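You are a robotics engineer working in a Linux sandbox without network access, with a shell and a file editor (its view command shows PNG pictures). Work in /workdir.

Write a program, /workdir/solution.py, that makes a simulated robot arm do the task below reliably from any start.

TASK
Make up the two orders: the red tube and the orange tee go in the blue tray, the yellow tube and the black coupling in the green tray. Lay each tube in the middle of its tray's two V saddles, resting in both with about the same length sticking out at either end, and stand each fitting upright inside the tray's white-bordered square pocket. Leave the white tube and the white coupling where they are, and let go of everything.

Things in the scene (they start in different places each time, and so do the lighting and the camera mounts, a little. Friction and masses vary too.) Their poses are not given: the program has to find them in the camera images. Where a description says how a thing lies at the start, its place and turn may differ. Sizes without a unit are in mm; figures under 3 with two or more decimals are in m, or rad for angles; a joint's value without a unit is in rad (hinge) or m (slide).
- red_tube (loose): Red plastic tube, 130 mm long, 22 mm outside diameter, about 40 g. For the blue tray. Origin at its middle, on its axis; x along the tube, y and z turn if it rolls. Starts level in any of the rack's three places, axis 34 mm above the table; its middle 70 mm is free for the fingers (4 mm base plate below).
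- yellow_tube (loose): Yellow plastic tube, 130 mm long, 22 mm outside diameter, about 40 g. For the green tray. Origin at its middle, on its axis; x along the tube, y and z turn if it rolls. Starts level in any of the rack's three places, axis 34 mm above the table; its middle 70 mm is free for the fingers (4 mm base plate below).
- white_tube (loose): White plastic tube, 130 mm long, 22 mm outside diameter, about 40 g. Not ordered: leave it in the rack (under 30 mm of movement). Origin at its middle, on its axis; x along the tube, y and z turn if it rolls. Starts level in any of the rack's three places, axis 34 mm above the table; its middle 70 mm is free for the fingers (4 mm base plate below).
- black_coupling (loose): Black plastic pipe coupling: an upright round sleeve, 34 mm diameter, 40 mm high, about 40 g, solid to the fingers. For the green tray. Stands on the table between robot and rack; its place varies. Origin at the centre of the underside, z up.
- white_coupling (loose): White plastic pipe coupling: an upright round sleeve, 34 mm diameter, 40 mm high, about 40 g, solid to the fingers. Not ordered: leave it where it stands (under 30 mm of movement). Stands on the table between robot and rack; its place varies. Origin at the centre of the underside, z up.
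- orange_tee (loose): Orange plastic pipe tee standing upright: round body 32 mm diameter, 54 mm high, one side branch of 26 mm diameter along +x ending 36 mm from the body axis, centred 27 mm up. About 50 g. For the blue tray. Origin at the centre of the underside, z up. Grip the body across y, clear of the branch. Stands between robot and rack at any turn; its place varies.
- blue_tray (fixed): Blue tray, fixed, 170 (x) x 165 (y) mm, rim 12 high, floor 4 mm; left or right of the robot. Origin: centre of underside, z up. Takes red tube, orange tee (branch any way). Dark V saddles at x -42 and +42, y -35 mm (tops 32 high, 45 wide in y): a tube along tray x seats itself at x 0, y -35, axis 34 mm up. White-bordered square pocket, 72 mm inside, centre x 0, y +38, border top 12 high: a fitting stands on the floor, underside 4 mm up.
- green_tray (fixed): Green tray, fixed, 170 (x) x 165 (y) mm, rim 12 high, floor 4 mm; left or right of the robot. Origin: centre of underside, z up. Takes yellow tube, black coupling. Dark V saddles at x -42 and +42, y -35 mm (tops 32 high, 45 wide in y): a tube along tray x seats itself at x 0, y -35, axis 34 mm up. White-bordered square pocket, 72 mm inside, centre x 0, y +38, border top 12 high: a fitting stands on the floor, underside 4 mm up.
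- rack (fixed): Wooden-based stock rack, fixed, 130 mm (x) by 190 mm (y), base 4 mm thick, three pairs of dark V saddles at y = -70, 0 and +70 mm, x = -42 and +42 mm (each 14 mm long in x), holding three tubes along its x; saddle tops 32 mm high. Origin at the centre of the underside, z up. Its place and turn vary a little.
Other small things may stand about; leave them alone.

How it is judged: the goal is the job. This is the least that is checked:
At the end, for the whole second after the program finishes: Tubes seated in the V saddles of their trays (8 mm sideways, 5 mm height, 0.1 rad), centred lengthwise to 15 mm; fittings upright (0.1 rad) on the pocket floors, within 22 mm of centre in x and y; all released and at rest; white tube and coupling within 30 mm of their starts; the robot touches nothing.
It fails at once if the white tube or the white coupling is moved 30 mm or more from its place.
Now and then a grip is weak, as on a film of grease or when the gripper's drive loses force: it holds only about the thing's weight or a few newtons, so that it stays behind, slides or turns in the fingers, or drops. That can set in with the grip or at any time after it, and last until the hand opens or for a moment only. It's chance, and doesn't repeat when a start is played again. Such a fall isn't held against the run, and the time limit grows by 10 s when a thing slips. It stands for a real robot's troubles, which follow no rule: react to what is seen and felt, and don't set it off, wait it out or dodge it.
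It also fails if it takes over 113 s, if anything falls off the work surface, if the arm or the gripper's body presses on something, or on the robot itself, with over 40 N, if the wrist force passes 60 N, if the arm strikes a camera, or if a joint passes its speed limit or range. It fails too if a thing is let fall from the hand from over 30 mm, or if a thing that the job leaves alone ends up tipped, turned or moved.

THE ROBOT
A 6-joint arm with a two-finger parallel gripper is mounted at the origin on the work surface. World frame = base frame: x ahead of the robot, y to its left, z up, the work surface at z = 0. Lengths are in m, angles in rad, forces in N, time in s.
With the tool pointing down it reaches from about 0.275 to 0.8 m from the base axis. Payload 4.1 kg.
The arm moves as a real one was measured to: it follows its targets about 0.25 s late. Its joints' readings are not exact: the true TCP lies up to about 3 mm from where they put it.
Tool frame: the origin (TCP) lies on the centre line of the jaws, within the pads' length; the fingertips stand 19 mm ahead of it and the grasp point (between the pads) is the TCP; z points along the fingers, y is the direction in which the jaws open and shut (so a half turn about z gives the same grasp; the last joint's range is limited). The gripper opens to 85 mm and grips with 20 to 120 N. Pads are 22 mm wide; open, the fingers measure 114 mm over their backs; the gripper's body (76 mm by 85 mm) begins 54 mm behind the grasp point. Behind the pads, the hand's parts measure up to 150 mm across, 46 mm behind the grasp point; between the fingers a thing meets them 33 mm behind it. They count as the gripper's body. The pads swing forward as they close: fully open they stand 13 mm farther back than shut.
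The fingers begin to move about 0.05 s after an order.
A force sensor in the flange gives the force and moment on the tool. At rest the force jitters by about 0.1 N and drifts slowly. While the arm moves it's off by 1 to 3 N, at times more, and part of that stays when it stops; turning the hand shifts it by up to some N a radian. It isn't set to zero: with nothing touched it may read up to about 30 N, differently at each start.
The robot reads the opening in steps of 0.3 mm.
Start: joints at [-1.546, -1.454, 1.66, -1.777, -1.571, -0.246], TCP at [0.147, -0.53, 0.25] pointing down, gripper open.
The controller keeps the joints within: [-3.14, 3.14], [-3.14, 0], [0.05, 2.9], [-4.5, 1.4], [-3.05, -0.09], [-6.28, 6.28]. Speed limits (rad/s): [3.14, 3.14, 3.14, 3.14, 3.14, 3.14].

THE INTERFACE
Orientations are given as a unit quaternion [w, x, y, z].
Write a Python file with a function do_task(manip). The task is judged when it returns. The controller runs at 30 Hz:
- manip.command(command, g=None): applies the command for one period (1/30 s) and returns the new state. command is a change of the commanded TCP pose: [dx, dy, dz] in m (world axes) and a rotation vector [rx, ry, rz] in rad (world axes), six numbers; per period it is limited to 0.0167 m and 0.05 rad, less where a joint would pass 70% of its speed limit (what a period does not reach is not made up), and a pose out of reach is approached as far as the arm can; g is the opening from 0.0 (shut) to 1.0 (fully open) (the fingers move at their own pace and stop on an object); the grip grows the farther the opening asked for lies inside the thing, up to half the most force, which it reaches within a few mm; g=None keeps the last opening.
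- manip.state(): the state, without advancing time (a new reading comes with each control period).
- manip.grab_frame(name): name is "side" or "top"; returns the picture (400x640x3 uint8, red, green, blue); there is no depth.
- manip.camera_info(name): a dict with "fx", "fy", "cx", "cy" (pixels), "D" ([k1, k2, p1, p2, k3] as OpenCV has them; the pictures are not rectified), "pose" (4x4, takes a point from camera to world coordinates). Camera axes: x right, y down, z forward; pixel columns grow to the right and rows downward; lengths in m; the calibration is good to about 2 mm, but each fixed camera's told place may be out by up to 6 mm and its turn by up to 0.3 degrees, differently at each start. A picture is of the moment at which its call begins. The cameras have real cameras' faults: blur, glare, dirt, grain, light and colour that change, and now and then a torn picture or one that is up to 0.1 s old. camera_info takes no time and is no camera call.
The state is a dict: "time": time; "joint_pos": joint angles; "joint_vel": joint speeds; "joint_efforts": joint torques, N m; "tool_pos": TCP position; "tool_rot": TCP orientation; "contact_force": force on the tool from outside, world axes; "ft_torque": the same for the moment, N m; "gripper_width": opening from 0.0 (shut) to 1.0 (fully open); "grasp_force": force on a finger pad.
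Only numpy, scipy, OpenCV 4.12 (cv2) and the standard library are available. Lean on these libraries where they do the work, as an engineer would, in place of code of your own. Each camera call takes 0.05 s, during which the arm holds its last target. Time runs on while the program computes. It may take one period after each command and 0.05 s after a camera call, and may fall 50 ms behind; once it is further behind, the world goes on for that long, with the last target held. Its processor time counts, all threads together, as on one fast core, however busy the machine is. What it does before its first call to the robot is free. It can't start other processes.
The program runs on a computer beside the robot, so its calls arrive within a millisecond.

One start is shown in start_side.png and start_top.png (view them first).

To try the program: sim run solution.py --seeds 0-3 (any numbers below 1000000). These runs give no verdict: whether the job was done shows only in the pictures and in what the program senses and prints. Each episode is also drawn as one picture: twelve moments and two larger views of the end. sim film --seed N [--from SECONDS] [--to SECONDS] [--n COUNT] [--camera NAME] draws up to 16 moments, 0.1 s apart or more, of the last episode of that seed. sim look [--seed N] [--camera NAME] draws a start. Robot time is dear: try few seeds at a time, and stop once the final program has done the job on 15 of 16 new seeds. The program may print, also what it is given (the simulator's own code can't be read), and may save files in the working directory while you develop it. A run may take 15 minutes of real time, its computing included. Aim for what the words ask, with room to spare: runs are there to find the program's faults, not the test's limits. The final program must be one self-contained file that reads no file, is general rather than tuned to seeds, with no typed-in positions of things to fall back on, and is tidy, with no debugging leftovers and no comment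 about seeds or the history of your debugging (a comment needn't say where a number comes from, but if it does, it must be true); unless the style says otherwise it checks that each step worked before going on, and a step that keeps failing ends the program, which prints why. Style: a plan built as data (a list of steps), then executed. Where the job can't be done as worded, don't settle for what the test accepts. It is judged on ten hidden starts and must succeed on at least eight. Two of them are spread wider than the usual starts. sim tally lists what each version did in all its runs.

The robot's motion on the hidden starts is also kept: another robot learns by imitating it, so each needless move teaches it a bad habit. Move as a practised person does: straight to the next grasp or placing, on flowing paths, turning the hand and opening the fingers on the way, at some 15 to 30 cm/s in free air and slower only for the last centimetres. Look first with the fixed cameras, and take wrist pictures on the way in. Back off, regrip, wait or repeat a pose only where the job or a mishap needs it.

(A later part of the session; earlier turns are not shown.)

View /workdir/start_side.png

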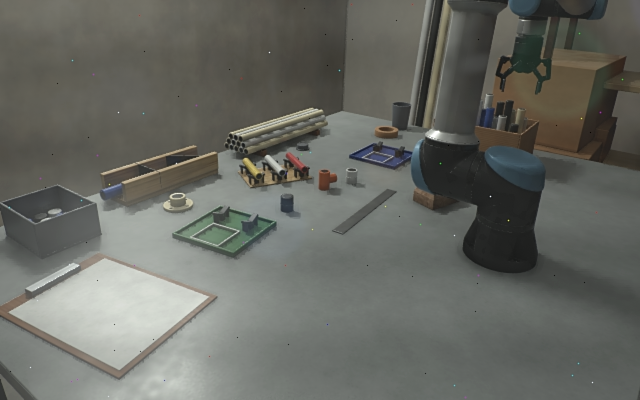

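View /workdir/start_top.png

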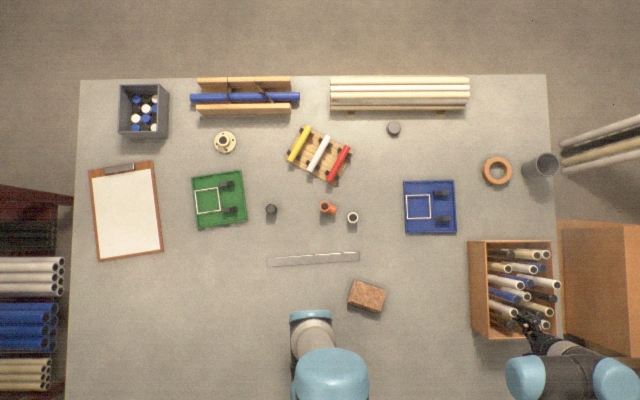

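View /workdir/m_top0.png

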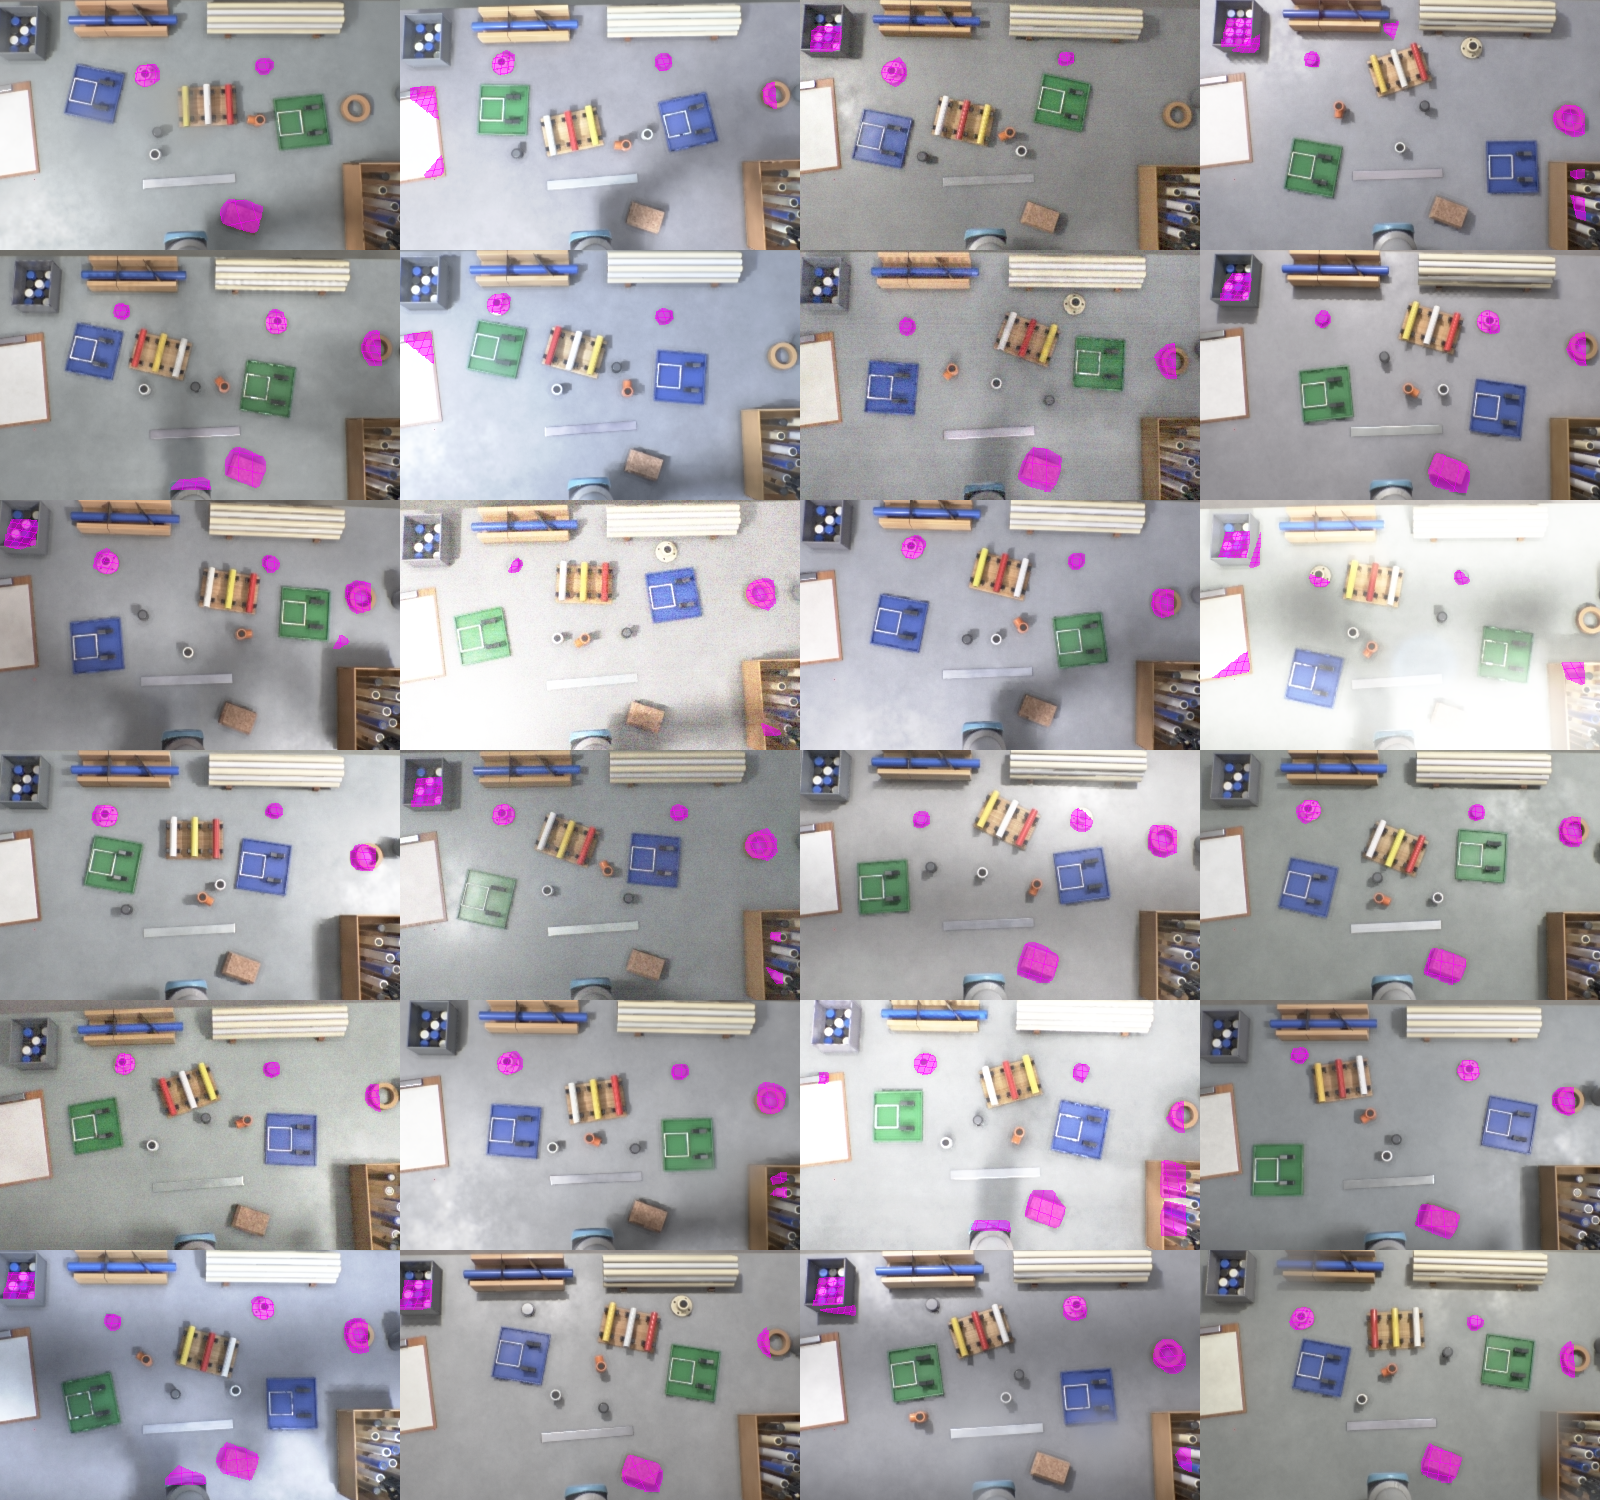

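```bash
cd /workdir; cat > ed.py <<'E'
s=open('solution.py').read()
def rep(a,b):
    global s
    assert a in s,a
    s=s.replace(a,b);open('solution.py','w').write(s)
def between(a,b,new):
    global s
    i=s.index(a);j=s.index(b,i);s=s[:i]+new+s[j:];open('solution.py','w').write(s)
E
python3 - <<'E'
from ed import *
rep('''should leave it
''','''should leave it
    winding: float = 0.0                    # the hand's heading, counting whole turns
''')
rep('''def awkwardness(step, previous):
    """A cost, on the scale of clearances, for turning the hand and for leaning it outward."""
    turning = abs(heading(step.rot.apply(X)) - heading(previous.apply(X)))
''','''def awkwardness(step, winding):
    """A cost, on the scale of clearances, for turning the hand, winding it up and leaning it outward."""
    turning = abs(step.winding - winding) + 10 * (abs(step.winding) > 4.3)
''')
rep('''def choose(options, points, previous):
    """The option with the most room and the fewest drawbacks, as (clearance, step)."""
''','''def choose(options, points, winding):
    """The option with the most room and the fewest drawbacks, as (clearance, step)."""
    for _, step in options:
        step.winding = winding + wrap(heading(step.rot.apply(X)) - winding)
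''')
rep("awkwardness(step, previous)","awkwardness(step, winding)")
rep("points, previous)","points, winding)")
rep("without), HAND_DOWN)[0]","without), 0.0)[0]")
rep('if scene[name].kind == "tee" and np.linalg.norm(scene[name].pos - scene[other].pos) < 0.11','''if scene[name].kind != scene[other].kind and np.linalg.norm(scene[name].pos - scene[other].pos) < 0.11''')
rep('''def make_plan(names, scene, clutter, pos, rot):
    """The list of steps that delivers the named things, with the hand starting at pos and rot."""''','''def make_plan(names, scene, clutter, pos, winding):
    """The list of steps that delivers the named things, from the hand's present place and winding."""''')
rep("points, rot)","points, winding)");rep("plan[-1].rot)","plan[-1].winding)")
rep('''        place = choose(placings(pick, thing, scene[ORDERS[name]]), points, pick.rot)[1]''','''        tray = scene[ORDERS[name]]
        tube_to_come = not any(other.kind == "tube" and delivered(other, tray) for other in scene.values())
        place = choose(placings(pick, thing, tray, tube_to_come), points, pick.winding)[1]''')
rep("scene[name], rot = place.result, place.rot","scene[name], winding = place.result, place.winding")
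rep("def placings(pick, thing, tray):","def placings(pick, thing, tray, tube_to_come):")
rep('''# branch within the pocket and not toward the saddles
            goals = [(centre - turn(yaw).apply(0.004 * X), yaw) for yaw in yaws if np.sin(yaw) > -0.3]''','''# branch within the pocket, and out of the fingers' way later
            goals = [(centre - turn(yaw).apply(0.004 * X), yaw) for yaw in yaws
                     if np.sin(yaw) > -0.4 or not tube_to_come]''')
rep('''        return make_plan(names, self.scene, self.clutter, self.arm.pos, self.arm.rot)''','''        joints = self.arm.state["joint_pos"]
        return make_plan(names, self.scene, self.clutter, self.arm.pos, joints[0] - joints[5])''')
E
cat > dev_tail.py <<'E'

import pickle
np.set_printoptions(precision=1,suppress=True,linewidth=200)
class Proxy:
    def __init__(s,m): s.m=m;s.log=[];s.frames=[];s.tag='';s.hook=None
    def state(s): return s.m.state()
    def camera_info(s,n): return s.m.camera_info(n)
    def grab_frame(s,n):
        f=s.m.grab_frame(n);s.frames.append((n,f,s.m.state()));return f
    def command(s,c,g=None):
        if s.hook: g=s.hook(s,g)
        st=s.m.command(c,g);s.log.append(dict(st,c=c,g=g,tag=s.tag));return st
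SCENES=[]
def _wrap(n):
    f=getattr(Job,n)
    def w(self,*a):
        p=self.manip;p.job=self;p.tag=n+' '+(a[0].name if a else '');i=len(p.log)
        SCENES.append((p.tag,len(p.frames),dict(self.scene)))
        try: return f(self,*a)
        finally:
            L=p.log[i:]
            if len(L)>14:
                F=np.array([s['contact_force'] for s in L]);G=np.array([s['grasp_force'] for s in L]);k=np.linalg.norm(F[-14:]-F[-14],axis=1).argmax()-14
                print('%.1f'%L[-1]['time'],p.tag,'dF',F[k]-F[-14],'grip %.0f w %.1f'%(G[k],L[k]['gripper_width']*85),('dz %.1f gmin %.0f'%((L[k]['tool_pos'][2]-a[0].pos[2])*1e3,G[:max(1,len(G)-35)].min())) if n=='place' else '')
    setattr(Job,n,w)
for _n in('pick','place','inspect','recover','drag'):_wrap(_n)
_confirm,_relocate,_do=confirm,relocate,do_task
def _off(t,scene):
    tr=[x for x in scene if x.name==ORDERS[t.name]][0]
    return (tr.to_local(t.pos)-(SEAT if t.kind=='tube' else POCKET+HEIGHT[t.kind]/2*Z))*1e3
def confirm(views,thing,scene):
    r=_confirm(views,thing,scene)
    print('   confirm',thing.name,[round(exposure(v,thing),1) for v in views],None if r is None else (r.pos-thing.pos)*1e3,'' if r is None else 'yaw %.2f'%wrap(r.yaw-thing.yaw));return r
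def relocate(views,lost,scene,*a):
    r=_relocate(views,lost,scene,*a);print('   relocate',r.name,r.pos*1e3,'axis',r.axis*100,'off',_off(r,scene));return r
HOOK=None
def do_task(m):
    p=Proxy(m);p.hook=HOOK
    try:_do(p)
    finally:
        k='%.6f'%np.array(m.camera_info('top')['pose'])[0,3];print('KEY',k)
        pickle.dump((p.log,p.frames,{n:m.camera_info(n) for n in('top','side')},[(a,b,{n:(t.pos,t.rot.as_quat()) for n,t in c.items()}) for a,b,c in SCENES]),open('logs/%s.pkl'%k,'wb'))
E
mkdir -p logs; cat > dev.sh <<'E'
cat solution.py dev_tail.py $2 > dev.py; sim run dev.py --seeds $1 > out.txt; grep -v KEY out.txt
awk '/^seed .*: /{s=$2; sub(":","",s)} /KEY/{print "mv logs/"$2".pkl logs/s"s".pkl"}' out.txt | sh
E
sh dev.sh 1-1
```

```text
seed 1: ran (24.92 s, 1.06 s of it while the program computed)
  peaks (forces smoothed over 0.04 s; joint_speed as a share of its limit): {'wrist_N': 20.47, 'joint_speed': 0.48}
  printed:
    4.5 pick orange_tee dF [-2.4 -0.8  6.8] grip 59 w 30.6 
    6.7 place orange_tee dF [-9.1  7.3 24. ] grip 61 w 30.6 dz -0.2 gmin 59
    9.8 pick yellow_tube dF [-2.3 -2.   7.9] grip 60 w 20.4 
    12.2 place yellow_tube dF [-3.1 -3.1  6.8] grip 53 w 20.1 dz 1.4 gmin 3
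    14.3 pick black_coupling dF [-4.2 -2.   9.8] grip 60 w 32.5 
    16.5 place black_coupling dF [-7.7 -3.5 17. ] grip 60 w 32.2 dz -0.1 gmin 59
    19.1 pick red_tube dF [-4.  -2.1 10. ] grip 60 w 20.1 
    22.2 place red_tube dF [-1.6 -0.2  9.7] grip 54 w 20.1 dz 1.1 gmin 58
       confirm red_tube [0.0, 1.0] [-0.2  2.8  0. ] yaw 0.02
       confirm orange_tee [0.9, 1.0] [-5.1  1.8  0. ] yaw -0.01
       confirm yellow_tube [1.0, 1.0] [-1.9  0.9  0. ] yaw -0.01
       confirm black_coupling [1.0, 1.0] [-2.   5.4  0. ] yaw 0.00
    23.2 inspect orders dF [0.6 2.3 2.5] grip 0 w 42.0 
    Both orders are made up.
seed 1 drawn, picture: /workdir/pics/film_74_1.png
1 run
```

View /workdir/pics/film_74_1.png

```bash
cd /workdir; cat > pl.py <<'E'
import pickle,numpy as np,sys
np.set_printoptions(precision=1,suppress=True,linewidth=200,floatmode='fixed')
log=pickle.load(open(f'logs/s{sys.argv[1]}.pkl','rb'))[0];a,b=map(float,sys.argv[2:4]);k=int(sys.argv[4]) if len(sys.argv)>4 else 1;f0=None
for i,s in enumerate(log):
    if a<=s['time']<=b and i%k==0:
        if f0 is None:f0=s['contact_force']
        print('%.2f'%s['time'],s['tag'][:9],s['tool_pos']*1e3,'v%.0f c%.0f'%(np.linalg.norm(s['tool_pos']-log[i-1]['tool_pos'])*3e4,np.linalg.norm(s['c'][:3])*3e4),s['contact_force']-f0,'g%.1f w%.1f f%.1f'%(s['g']*85,s['gripper_width']*85,s['grasp_force']))
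E
python3 pl.py 1 9.0 12.6
```

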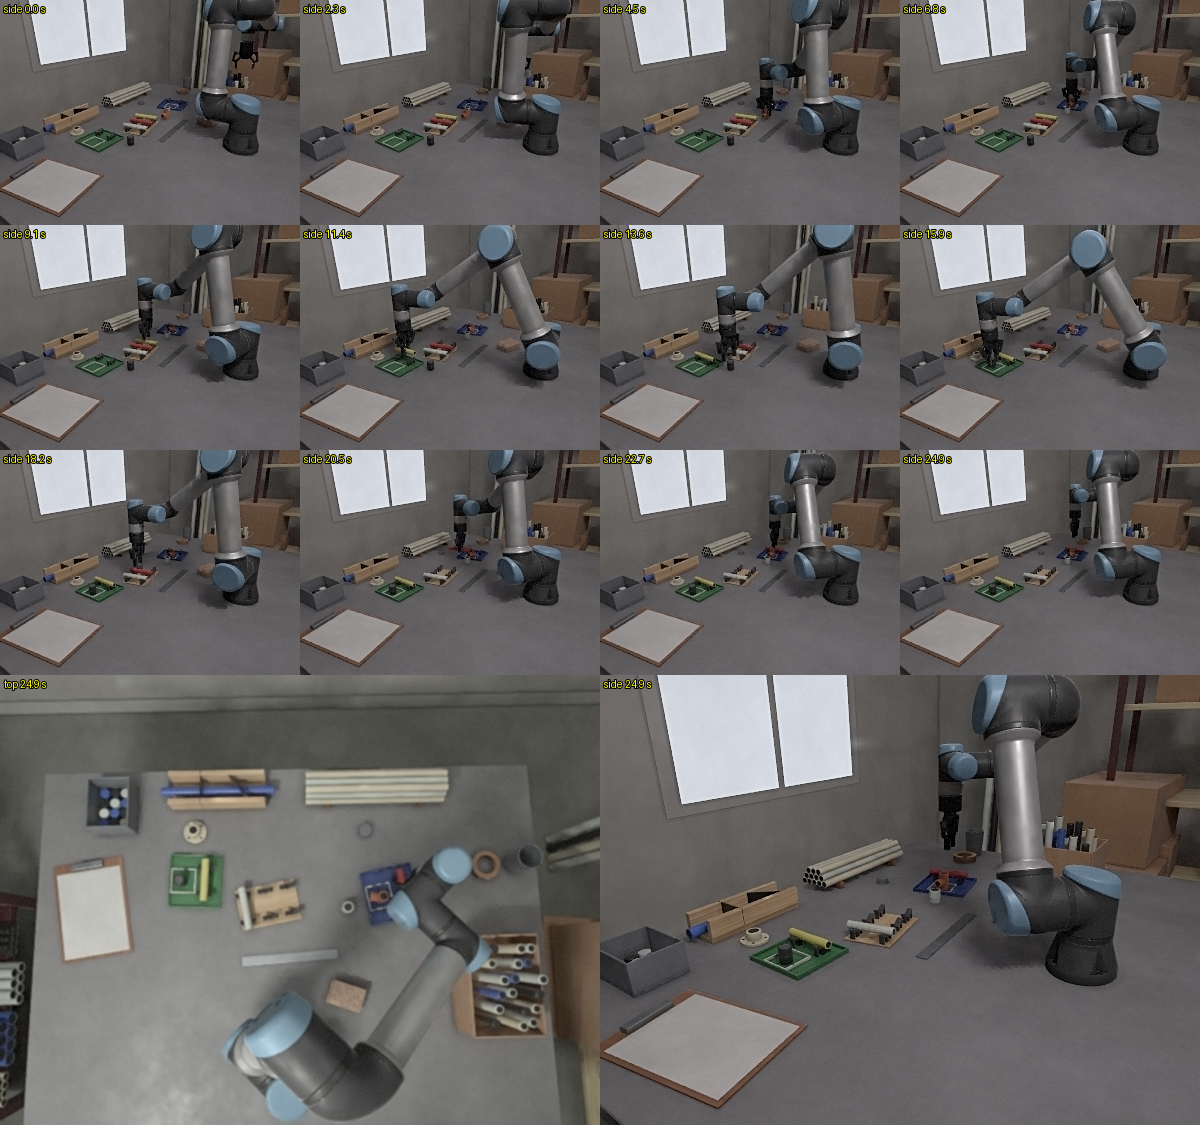

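```text
9.00 pick yell [513.0  -2.7  84.4] v137 c140 [0.0 0.0 0.0] g50.0 w50.0 f0.0
9.03 pick yell [513.0  -0.9  80.2] v136 c94 [ 0.3  0.4 -0.1] g50.0 w50.0 f0.0
9.07 pick yell [512.9   0.3  75.8] v137 c64 [0.4 0.0 0.0] g50.0 w50.0 f0.0
9.10 pick yell [512.9   1.2  71.4] v136 c60 [-0.2 -0.5 -0.2] g50.0 w50.0 f0.0
9.13 pick yell [512.8   1.8  67.1] v130 c72 [0.1 0.4 0.4] g50.0 w50.0 f0.0
9.17 pick yell [512.7   2.2  63.0] v121 c82 [ 0.0  0.2 -0.4] g50.0 w50.0 f0.0
9.20 pick yell [512.6   2.5  59.3] v112 c80 [0.9 0.4 0.7] g50.0 w50.0 f0.0
9.23 pick yell [512.6   2.7  55.8] v104 c61 [0.8 0.2 0.2] g50.0 w50.0 f0.0
9.27 pick yell [512.6   2.8  52.6] v98 c27 [ 0.1  0.6 -0.8] g50.0 w50.0 f0.0
9.30 pick yell [512.5   2.9  49.5] v93 c9 [0.8 0.8 0.0] g50.0 w50.0 f0.0
9.33 pick yell [512.5   3.0  46.6] v86 c28 [ 0.2 -0.2  0.0] g50.0 w50.0 f0.0
9.37 pick yell [512.4   3.1  44.1] v76 c29 [ 0.2 -0.8 -0.3] g50.0 w50.0 f0.0
9.40 pick yell [512.3   3.1  42.0] v62 c20 [-0.3  0.4 -1.2] g50.0 w50.0 f0.0
9.43 pick yell [512.4   3.1  40.6] v43 c7 [ 0.4 -0.1 -0.1] g50.0 w50.0 f0.0
9.47 pick yell [512.3   3.2  39.4] v35 c5 [ 0.5  0.1 -0.5] g50.0 w50.0 f0.0
9.50 pick yell [512.3   3.2  38.6] v24 c0 [ 0.4 -0.1 -0.2] g50.0 w50.0 f0.0
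9.53 pick yell [512.2   3.2  38.1] v16 c0 [-0.1  0.3  0.0] g10.0 w50.0 f0.0
9.57 pick yell [512.3   3.2  37.8] v10 c0 [0.5 0.1 0.4] g10.0 w48.7 f0.0
9.60 pick yell [512.3   3.2  37.5] v7 c0 [0.4 0.5 0.4] g10.0 w44.3 f0.0
9.63 pick yell [512.3   3.2  37.4] v5 c0 [0.3 0.3 0.2] g10.0 w39.2 f0.0
9.67 pick yell [512.3   3.1  37.3] v4 c0 [ 1.4 -2.8  2.0] g10.0 w34.4 f0.8
9.70 pick yell [512.4   3.0  37.3] v4 c0 [ 1.0 -2.6  2.1] g10.0 w29.3 f1.1
9.73 pick yell [512.4   3.0  37.3] v1 c0 [ 0.9 -2.4  2.1] g10.0 w24.5 f1.1
9.77 pick yell [512.5   3.0  37.3] v1 c0 [-2.2 -2.2  7.9] g10.0 w20.4 f60.4
9.80 place yel [512.6   3.0  37.4] v4 c8 [-0.8 -2.1  5.3] g10.0 w20.1 f58.4
9.83 place yel [512.6   3.0  37.4] v0 c13 [-0.5 -1.9  5.4] g10.0 w20.1 f58.4
9.87 place yel [512.6   3.0  37.4] v0 c41 [-0.4 -2.1  4.8] g10.0 w20.1 f58.4
9.90 place yel [512.5   3.0  37.5] v1 c75 [ 0.3 -2.1  3.2] g10.0 w20.1 f58.4
9.93 place yel [512.5   3.0  37.5] v3 c113 [ 0.7 -0.9  0.9] g10.0 w20.1 f58.5
9.97 place yel [512.3   3.1  37.8] v9 c149 [-0.3 -0.2 -1.3] g10.0 w20.1 f58.6
10.00 place yel [512.2   3.2  38.4] v19 c174 [ 0.4  0.2 -1.3] g10.0 w20.1 f58.6
10.03 place yel [512.1   3.2  39.6] v36 c179 [ 0.5 -0.2 -1.0] g10.0 w20.7 f30.8
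10.07 place yel [512.1   3.3  41.4] v55 c162 [ 0.9 -0.0 -1.4] g10.0 w21.3 f10.1
10.10 place yel [512.1   3.3  44.0] v75 c144 [ 0.9 -0.1 -1.3] g10.0 w21.7 f4.2
10.13 place yel [512.2   3.4  47.1] v93 c149 [ 1.1 -0.6 -0.6] g10.0 w21.7 f3.1
10.17 place yel [512.4   3.7  50.6] v106 c175 [0.1 0.1 0.2] g10.0 w20.4 f40.4
10.20 place yel [512.6   4.3  54.4] v115 c208 [ 0.3 -0.3  0.1] g10.0 w20.1 f58.6
10.23 place yel [513.0   5.4  58.2] v119 c242 [ 0.1 -0.9  1.0] g10.0 w20.1 f58.6
10.27 place yel [513.5   7.2  61.9] v125 c275 [ 0.9 -1.9  0.5] g10.0 w20.1 f58.6
10.30 place yel [514.2   9.7  65.5] v134 c300 [ 1.7 -2.0 -0.5] g10.0 w20.1 f58.6
10.33 place yel [515.1  13.1  69.0] v148 c312 [ 0.9 -1.8 -0.9] g10.0 w20.1 f58.6
10.37 place yel [516.3  17.4  72.2] v165 c309 [ 0.3 -1.7  0.6] g10.0 w20.1 f58.6
10.40 place yel [517.6  22.6  75.2] v186 c295 [ 0.5 -1.4 -0.6] g10.0 w20.1 f58.6
10.43 place yel [519.2  28.7  77.9] v205 c281 [-0.0 -0.9  1.2] g10.0 w20.1 f58.6
10.47 place yel [521.0  35.5  80.3] v223 c274 [ 0.2 -1.0 -0.0] g10.0 w20.1 f58.6
10.50 place yel [522.9  42.8  82.3] v236 c272 [ 1.3 -0.7 -0.9] g10.0 w20.1 f58.6
10.53 place yel [524.9  50.6  83.9] v245 c271 [-0.2 -1.0 -1.1] g10.0 w20.1 f58.6
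10.57 place yel [527.0  58.7  85.3] v253 c271 [ 0.0 -0.1 -1.5] g10.0 w20.1 f58.6
10.60 place yel [529.0  66.9  86.4] v257 c270 [ 2.1  0.2 -0.8] g10.0 w20.1 f58.6
10.63 place yel [531.1  75.3  87.2] v261 c270 [ 0.2 -0.3 -1.1] g10.0 w20.1 f58.6
10.67 place yel [533.2  83.8  87.8] v263 c270 [-0.9  0.1 -0.2] g10.0 w20.1 f58.6
10.70 place yel [535.3  92.4  88.2] v265 c270 [-0.2 -0.5  0.7] g10.0 w20.1 f58.6
10.73 place yel [537.4 101.0  88.5] v266 c270 [-0.8 -0.1 -0.9] g10.0 w20.1 f58.6
10.77 place yel [539.5 109.6  88.7] v267 c270 [-1.5  1.2 -0.8] g10.0 w20.1 f58.6
10.80 place yel [541.7 118.3  88.8] v268 c270 [-1.3  1.7 -1.0] g10.0 w20.1 f58.6
10.83 place yel [543.8 127.0  88.9] v268 c270 [-1.9  2.2  0.2] g10.0 w20.1 f58.6
10.87 place yel [545.9 135.7  89.0] v269 c270 [-2.0  0.3  0.0] g10.0 w20.1 f58.6
10.90 place yel [548.0 144.4  89.1] v269 c270 [-0.3  1.0  0.7] g10.0 w20.1 f58.6
10.93 place yel [550.1 153.1  89.1] v269 c270 [0.4 1.0 1.2] g10.0 w20.1 f58.6
10.97 place yel [552.3 161.8  89.0] v269 c270 [-0.0  1.2  1.8] g10.0 w20.1 f58.6
11.00 place yel [554.4 170.6  88.9] v270 c270 [-0.3 -1.1  0.1] g10.0 w20.1 f58.6
11.03 place yel [556.5 179.3  88.6] v270 c266 [-1.4 -0.3  1.2] g10.0 w20.1 f58.6
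11.07 place yel [558.6 188.0  88.2] v270 c253 [-2.0  0.6  0.9] g10.0 w20.1 f58.6
11.10 place yel [560.7 196.7  87.5] v269 c225 [-0.8  0.5  0.3] g10.0 w20.1 f58.6
11.13 place yel [562.8 205.3  86.6] v267 c188 [-0.6  1.3 -0.4] g10.0 w20.1 f58.6
11.17 place yel [564.9 213.8  85.4] v263 c154 [-0.4  0.8  0.1] g10.0 w20.1 f58.6
11.20 place yel [566.8 221.9  83.8] v255 c128 [-0.9  1.4  0.8] g10.0 w20.1 f58.6
11.23 place yel [568.6 229.5  81.9] v242 c106 [-0.1  2.6  0.7] g10.0 w20.1 f58.6
11.27 place yel [570.1 236.4  79.6] v224 c85 [0.5 1.7 0.1] g10.0 w20.1 f58.6
11.30 place yel [571.4 242.6  77.0] v203 c63 [-0.4  3.1  0.3] g10.0 w20.1 f58.6
11.33 place yel [572.5 247.8  74.2] v180 c45 [-0.1  3.3  0.2] g10.0 w20.1 f58.6
11.37 place yel [573.3 252.0  71.4] v156 c35 [0.7 2.4 1.0] g10.0 w20.1 f58.6
11.40 place yel [573.9 255.4  68.6] v132 c35 [ 0.2  1.3 -1.5] g10.0 w20.1 f58.6
11.43 place yel [574.4 258.0  66.1] v110 c43 [-0.9  0.9 -1.5] g10.0 w20.1 f58.6
11.47 place yel [574.7 259.9  63.7] v91 c49 [ 0.8  1.2 -1.1] g10.0 w20.1 f58.6
11.50 place yel [574.9 261.4  61.6] v76 c50 [-0.3  1.2 -0.6] g10.0 w20.1 f58.6
11.53 place yel [575.1 262.4  59.8] v65 c50 [-0.2  0.3 -0.3] g20.0 w20.1 f58.6
11.57 place yel [575.3 263.1  57.9] v60 c50 [-0.2  1.0 -0.8] g20.0 w20.1 f58.6
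11.60 place yel [575.4 263.7  56.1] v56 c50 [-1.1  1.4 -0.6] g20.0 w20.1 f58.6
11.63 place yel [575.4 264.0  54.3] v54 c50 [-1.0  0.8 -0.3] g20.0 w20.1 f52.8
11.67 place yel [575.5 264.3  52.6] v53 c49 [-0.9 -0.0 -0.7] g20.0 w20.1 f51.9
11.70 place yel [575.5 264.5  50.9] v51 c45 [-0.8  1.0 -0.9] g20.0 w20.1 f51.8
11.73 place yel [575.5 264.6  49.2] v51 c34 [ 0.2  0.8 -0.7] g20.0 w20.1 f51.8
11.77 place yel [575.5 264.7  47.5] v50 c14 [-0.1  1.3 -0.2] g20.0 w20.1 f51.8
11.80 place yel [575.5 264.8  45.9] v49 c1 [-0.4  1.1 -0.3] g20.0 w20.1 f51.8
11.83 place yel [575.5 264.8  44.3] v46 c2 [-0.2  0.4  0.7] g20.0 w20.1 f51.8
11.87 place yel [575.5 264.8  43.0] v41 c6 [-0.7  0.8 -0.2] g20.0 w20.1 f51.8
11.90 place yel [575.5 264.9  41.8] v35 c12 [-0.3  1.3  0.2] g20.0 w20.1 f51.8
11.93 place yel [575.5 264.9  40.9] v29 c15 [0.1 0.7 0.1] g20.0 w20.1 f51.8
11.97 place yel [575.5 264.9  40.1] v24 c15 [-0.3  0.0  1.2] g20.0 w20.1 f52.0
12.00 place yel [575.5 264.9  39.4] v19 c15 [-1.3 -0.8  2.6] g20.0 w20.1 f52.2
12.03 place yel [575.6 264.8  38.9] v16 c15 [-2.2 -1.3  4.9] g20.0 w20.1 f52.4
12.07 place yel [575.6 264.8  38.4] v14 c151 [-3.2 -1.8  6.7] g42.0 w20.1 f52.6
12.10 place yel [575.7 264.8  38.0] v13 c0 [0.4 0.8 0.9] g42.0 w21.7 f3.5
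12.13 place yel [575.6 264.9  37.6] v13 c0 [-0.4  1.0 -0.5] g42.0 w26.1 f0.0
12.17 place yel [575.5 264.9  37.5] v3 c0 [-0.2  0.2 -0.5] g42.0 w30.9 f0.1
12.20 place yel [575.5 264.9  37.8] v6 c0 [-0.2  1.3  0.0] g42.0 w36.0 f0.0
12.23 pick blac [575.5 264.9  38.1] v10 c11 [-0.7  1.6  0.5] g42.0 w40.8 f0.0
12.27 pick blac [575.6 264.9  38.4] v10 c16 [-0.3  1.3  0.0] g42.0 w41.7 f0.0
12.30 pick blac [575.6 264.9  38.7] v9 c46 [-0.2  1.2  0.8] g42.0 w42.0 f0.0
12.33 pick blac [575.6 264.9  39.0] v10 c75 [-0.0  0.5  0.3] g42.0 w42.0 f0.0
12.37 pick blac [575.6 264.9  39.4] v11 c106 [-0.6  0.8 -0.3] g42.0 w42.0 f0.0
12.40 pick blac [575.5 264.8  40.0] v17 c145 [-0.2  0.5  0.1] g42.0 w42.0 f0.0
12.43 pick blac [575.5 264.8  40.9] v27 c181 [-0.6  0.3  0.2] g42.0 w42.0 f0.0
12.47 pick blac [575.5 264.8  42.2] v40 c209 [-0.3  1.5 -0.0] g42.0 w42.0 f0.0
12.50 pick blac [575.5 264.8  44.2] v58 c225 [-0.9  1.3  0.2] g42.0 w42.0 f0.0
12.53 pick blac [575.5 264.8  46.8] v79 c221 [-0.5  0.8 -0.6] g42.0 w42.0 f0.0
12.57 pick blac [575.5 264.8  50.2] v101 c189 [-0.2  1.6 -0.3] g42.0 w42.0 f0.0
12.60 pick blac [575.5 264.8  54.3] v124 c146 [-0.6  1.5 -0.3] g42.0 w42.0 f0.0
```

```bash
cd /workdir; python3 - <<'E'
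from ed import *
rep('''            if lowering and off[2] < 0.03:
                arm.jaws = step.width - EASY_GRIP
''','''            if lowering and off[2] < 0.035 and arm.state["grasp_force"] > 50:
                arm.jaws = arm.opening + 0.0012     # a light grip yields when the thing touches
''')
rep("EASY_GRIP = 0.002\n\n\n","")
rep("np.linalg.norm(off[:2]) < 0.005 and","np.linalg.norm(off[:2]) < 0.012 and")
rep("(0.007, 0.015)]","(0.0075, 0.012)]")
E
sh dev.sh 2-3; sh dev.sh 28-29
```

```text
seed 2: ran (26.36 s, 1.16 s of it while the program computed)
  peaks (forces smoothed over 0.04 s; joint_speed as a share of its limit): {'wrist_N': 43.65, 'joint_speed': 0.5}
  printed:
    4.8 pick orange_tee dF [-0.7  0.4  5.5] grip 59 w 30.6 
    8.2 place orange_tee dF [-2.  -0.7  4.9] grip 2 w 31.9 dz -0.8 gmin 59
    10.9 pick red_tube dF [-26.1 -33.2  34.2] grip 59 w 20.1 
    13.2 place red_tube dF [-8.8 -6.4 19.1] grip 15 w 21.3 dz 2.1 gmin 58
    15.3 pick black_coupling dF [-7.  -3.  15.8] grip 59 w 32.5 
    18.6 place black_coupling dF [-7.   3.6 13.3] grip 13 w 33.4 dz -0.4 gmin 59
    21.1 pick yellow_tube dF [-28.  -33.9  35.9] grip 59 w 20.1 
    23.6 place yellow_tube dF [-5.4  0.8 10.8] grip 14 w 21.3 dz 2.0 gmin 58
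       confirm red_tube [1.0, 1.0] [-0.9  0.7  0. ] yaw 0.01
       confirm orange_tee [1.0, 1.0] [5.4 5.9 0. ] yaw 0.06
       confirm yellow_tube [0.0, 1.0] [ 1.8 -0.7  0. ] yaw 0.01
       confirm black_coupling [1.0, 1.0] [1.8 3.5 0. ] yaw 0.00
    24.6 inspect orders dF [-2.1 -1.3  1.3] grip 0 w 42.0 
    Both orders are made up.
seed 3: ran (34.26 s, 2.12 s of it while the program computed)
  peaks (forces smoothed over 0.04 s; joint_speed as a share of its limit): {'wrist_N': 16.52, 'joint_speed': 0.42}
  printed:
    5.2 pick red_tube dF [-1.9 -1.7  4.3] grip 60 w 20.1 
    8.5 place red_tube dF [-4.9  6.9 17.2] grip 15 w 21.3 dz 0.7 gmin 58
    11.5 pick black_coupling dF [-4.1  1.7  5.5] grip 60 w 32.5 
    14.7 place black_coupling dF [-5.6 -4.6 15.8] grip 13 w 33.4 dz 0.1 gmin 59
    17.7 pick yellow_tube dF [-1.8 -2.7  9.3] grip 60 w 20.1 
    20.6 place yellow_tube dF [-7.9 -5.7 18.1] grip 15 w 21.3 dz 0.4 gmin 58
    22.9 pick orange_tee dF [-0.2  0.5  3.3] grip 59 w 30.6 
    26.4 place orange_tee dF [0.4 1.  3.6] grip 2 w 31.9 dz 2.1 gmin 6
       confirm red_tube [0.0, 0.0] None 
       confirm orange_tee [0.0, 0.0] None 
       confirm yellow_tube [1.0, 1.0] [-0.7  0.6  0. ] yaw 0.01
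       confirm black_coupling [1.0, 1.0] [-0.2  0.6  0. ] yaw 0.00
       relocate orange_tee [ 372.5 -344.    31.4] axis [  0.   0. 100.] off [ 5.1 -2.6  0.4]
       relocate red_tube [ 369.6 -413.8   35.1] axis [99.9  3.  -1.1] off [0.2 0.7 1.1]
    32.5 inspect orders dF [ 1.1 -0.8 -2.1] grip 0 w 51.9 
    Both orders are made up.
seed 2 drawn, picture: /workdir/pics/film_76_2.png
seed 3 drawn, picture: /workdir/pics/film_76_3.png
2 run
seed 28: ran (29.99 s, 1.36 s of it while the program computed)
  peaks (forces smoothed over 0.04 s; joint_speed as a share of its limit): {'wrist_N': 19.03, 'joint_speed': 0.27}
  printed:
    4.7 pick red_tube dF [  0.8 -19.   12.3] grip 9 w 24.5 
    7.5 place red_tube dF [-8.8 -2.4 16. ] grip 15 w 21.3 dz 2.4 gmin 58
    10.1 pick orange_tee dF [-3.6 -0.3  9.6] grip 59 w 30.6 
    12.9 place orange_tee dF [-1.4 -1.5  2.8] grip 2 w 31.9 dz -0.7 gmin 59
    15.4 pick black_coupling dF [-6.3 -2.3 15.2] grip 59 w 32.5 
    18.8 place black_coupling dF [-6.1  5.4 19.4] grip 14 w 33.4 dz -0.2 gmin 59
    21.6 pick yellow_tube dF [ -6.5 -10.6  17.5] grip 60 w 20.1 
    24.4 place yellow_tube dF [-3.   2.3 12.7] grip 14 w 21.3 dz 2.0 gmin 58
       confirm red_tube [1.0, 1.0] [-3.3  0.4  0. ] yaw 0.01
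       confirm orange_tee [1.0, 1.0] [-0.3  1.4  0. ] yaw -0.01
       confirm yellow_tube [0.1, 0.0] None 
       confirm black_coupling [1.0, 0.0] [0.7 3.  0. ] yaw 0.00
       relocate yellow_tube [ 351.5 -342.    35.8] axis [98.1 19.2 -1.7] off [ 2.3 -0.6  1.8]
    28.2 inspect orders dF [-1.4  0.7  1.1] grip 0 w 42.0 
    Both orders are made up.
seed 29: ran (26.65 s, 1.35 s of it while the program computed)
  peaks (forces smoothed over 0.04 s; joint_speed as a share of its limit): {'wrist_N': 29.69, 'joint_speed': 0.49}
  printed:
    5.2 pick red_tube dF [ -9.  -17.8  19.4] grip 60 w 20.1 
    8.0 place red_tube dF [-8.7 -7.1 18.8] grip 15 w 21.3 dz 0.9 gmin 58
    10.6 pick orange_tee dF [-4.  -2.   9.4] grip 59 w 30.6 
    13.2 place orange_tee dF [-0.6 -0.6  4.3] grip 2 w 31.9 dz -0.3 gmin 59
    16.1 pick yellow_tube dF [-12.  -24.2  24.3] grip 59 w 20.1 
    19.2 place yellow_tube dF [-3.8  3.2 13.1] grip 14 w 21.3 dz 2.1 gmin 58
    21.7 pick black_coupling dF [-3.6  2.3  8.6] grip 60 w 32.5 
    23.9 place black_coupling dF [-6.7  6.4 18. ] grip 13 w 33.4 dz -0.2 gmin 59
       confirm red_tube [1.0, 1.0] [ 0.1 -0.   0. ] yaw 0.01
       confirm orange_tee [1.0, 1.0] [-3.2  1.9  0. ] yaw 0.07
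       confirm yellow_tube [0.0, 1.0] [ 3.  -0.9  0. ] yaw 0.02
       confirm black_coupling [0.0, 1.0] [1.9 2.7 0. ] yaw 0.00
    24.9 inspect orders dF [-2.1 -2.   1.4] grip 0 w 54.1 
    Both orders are made up.
seed 28 drawn, picture: /workdir/pics/film_78_28.png
seed 29 drawn, picture: /workdir/pics/film_78_29.png
2 run
```

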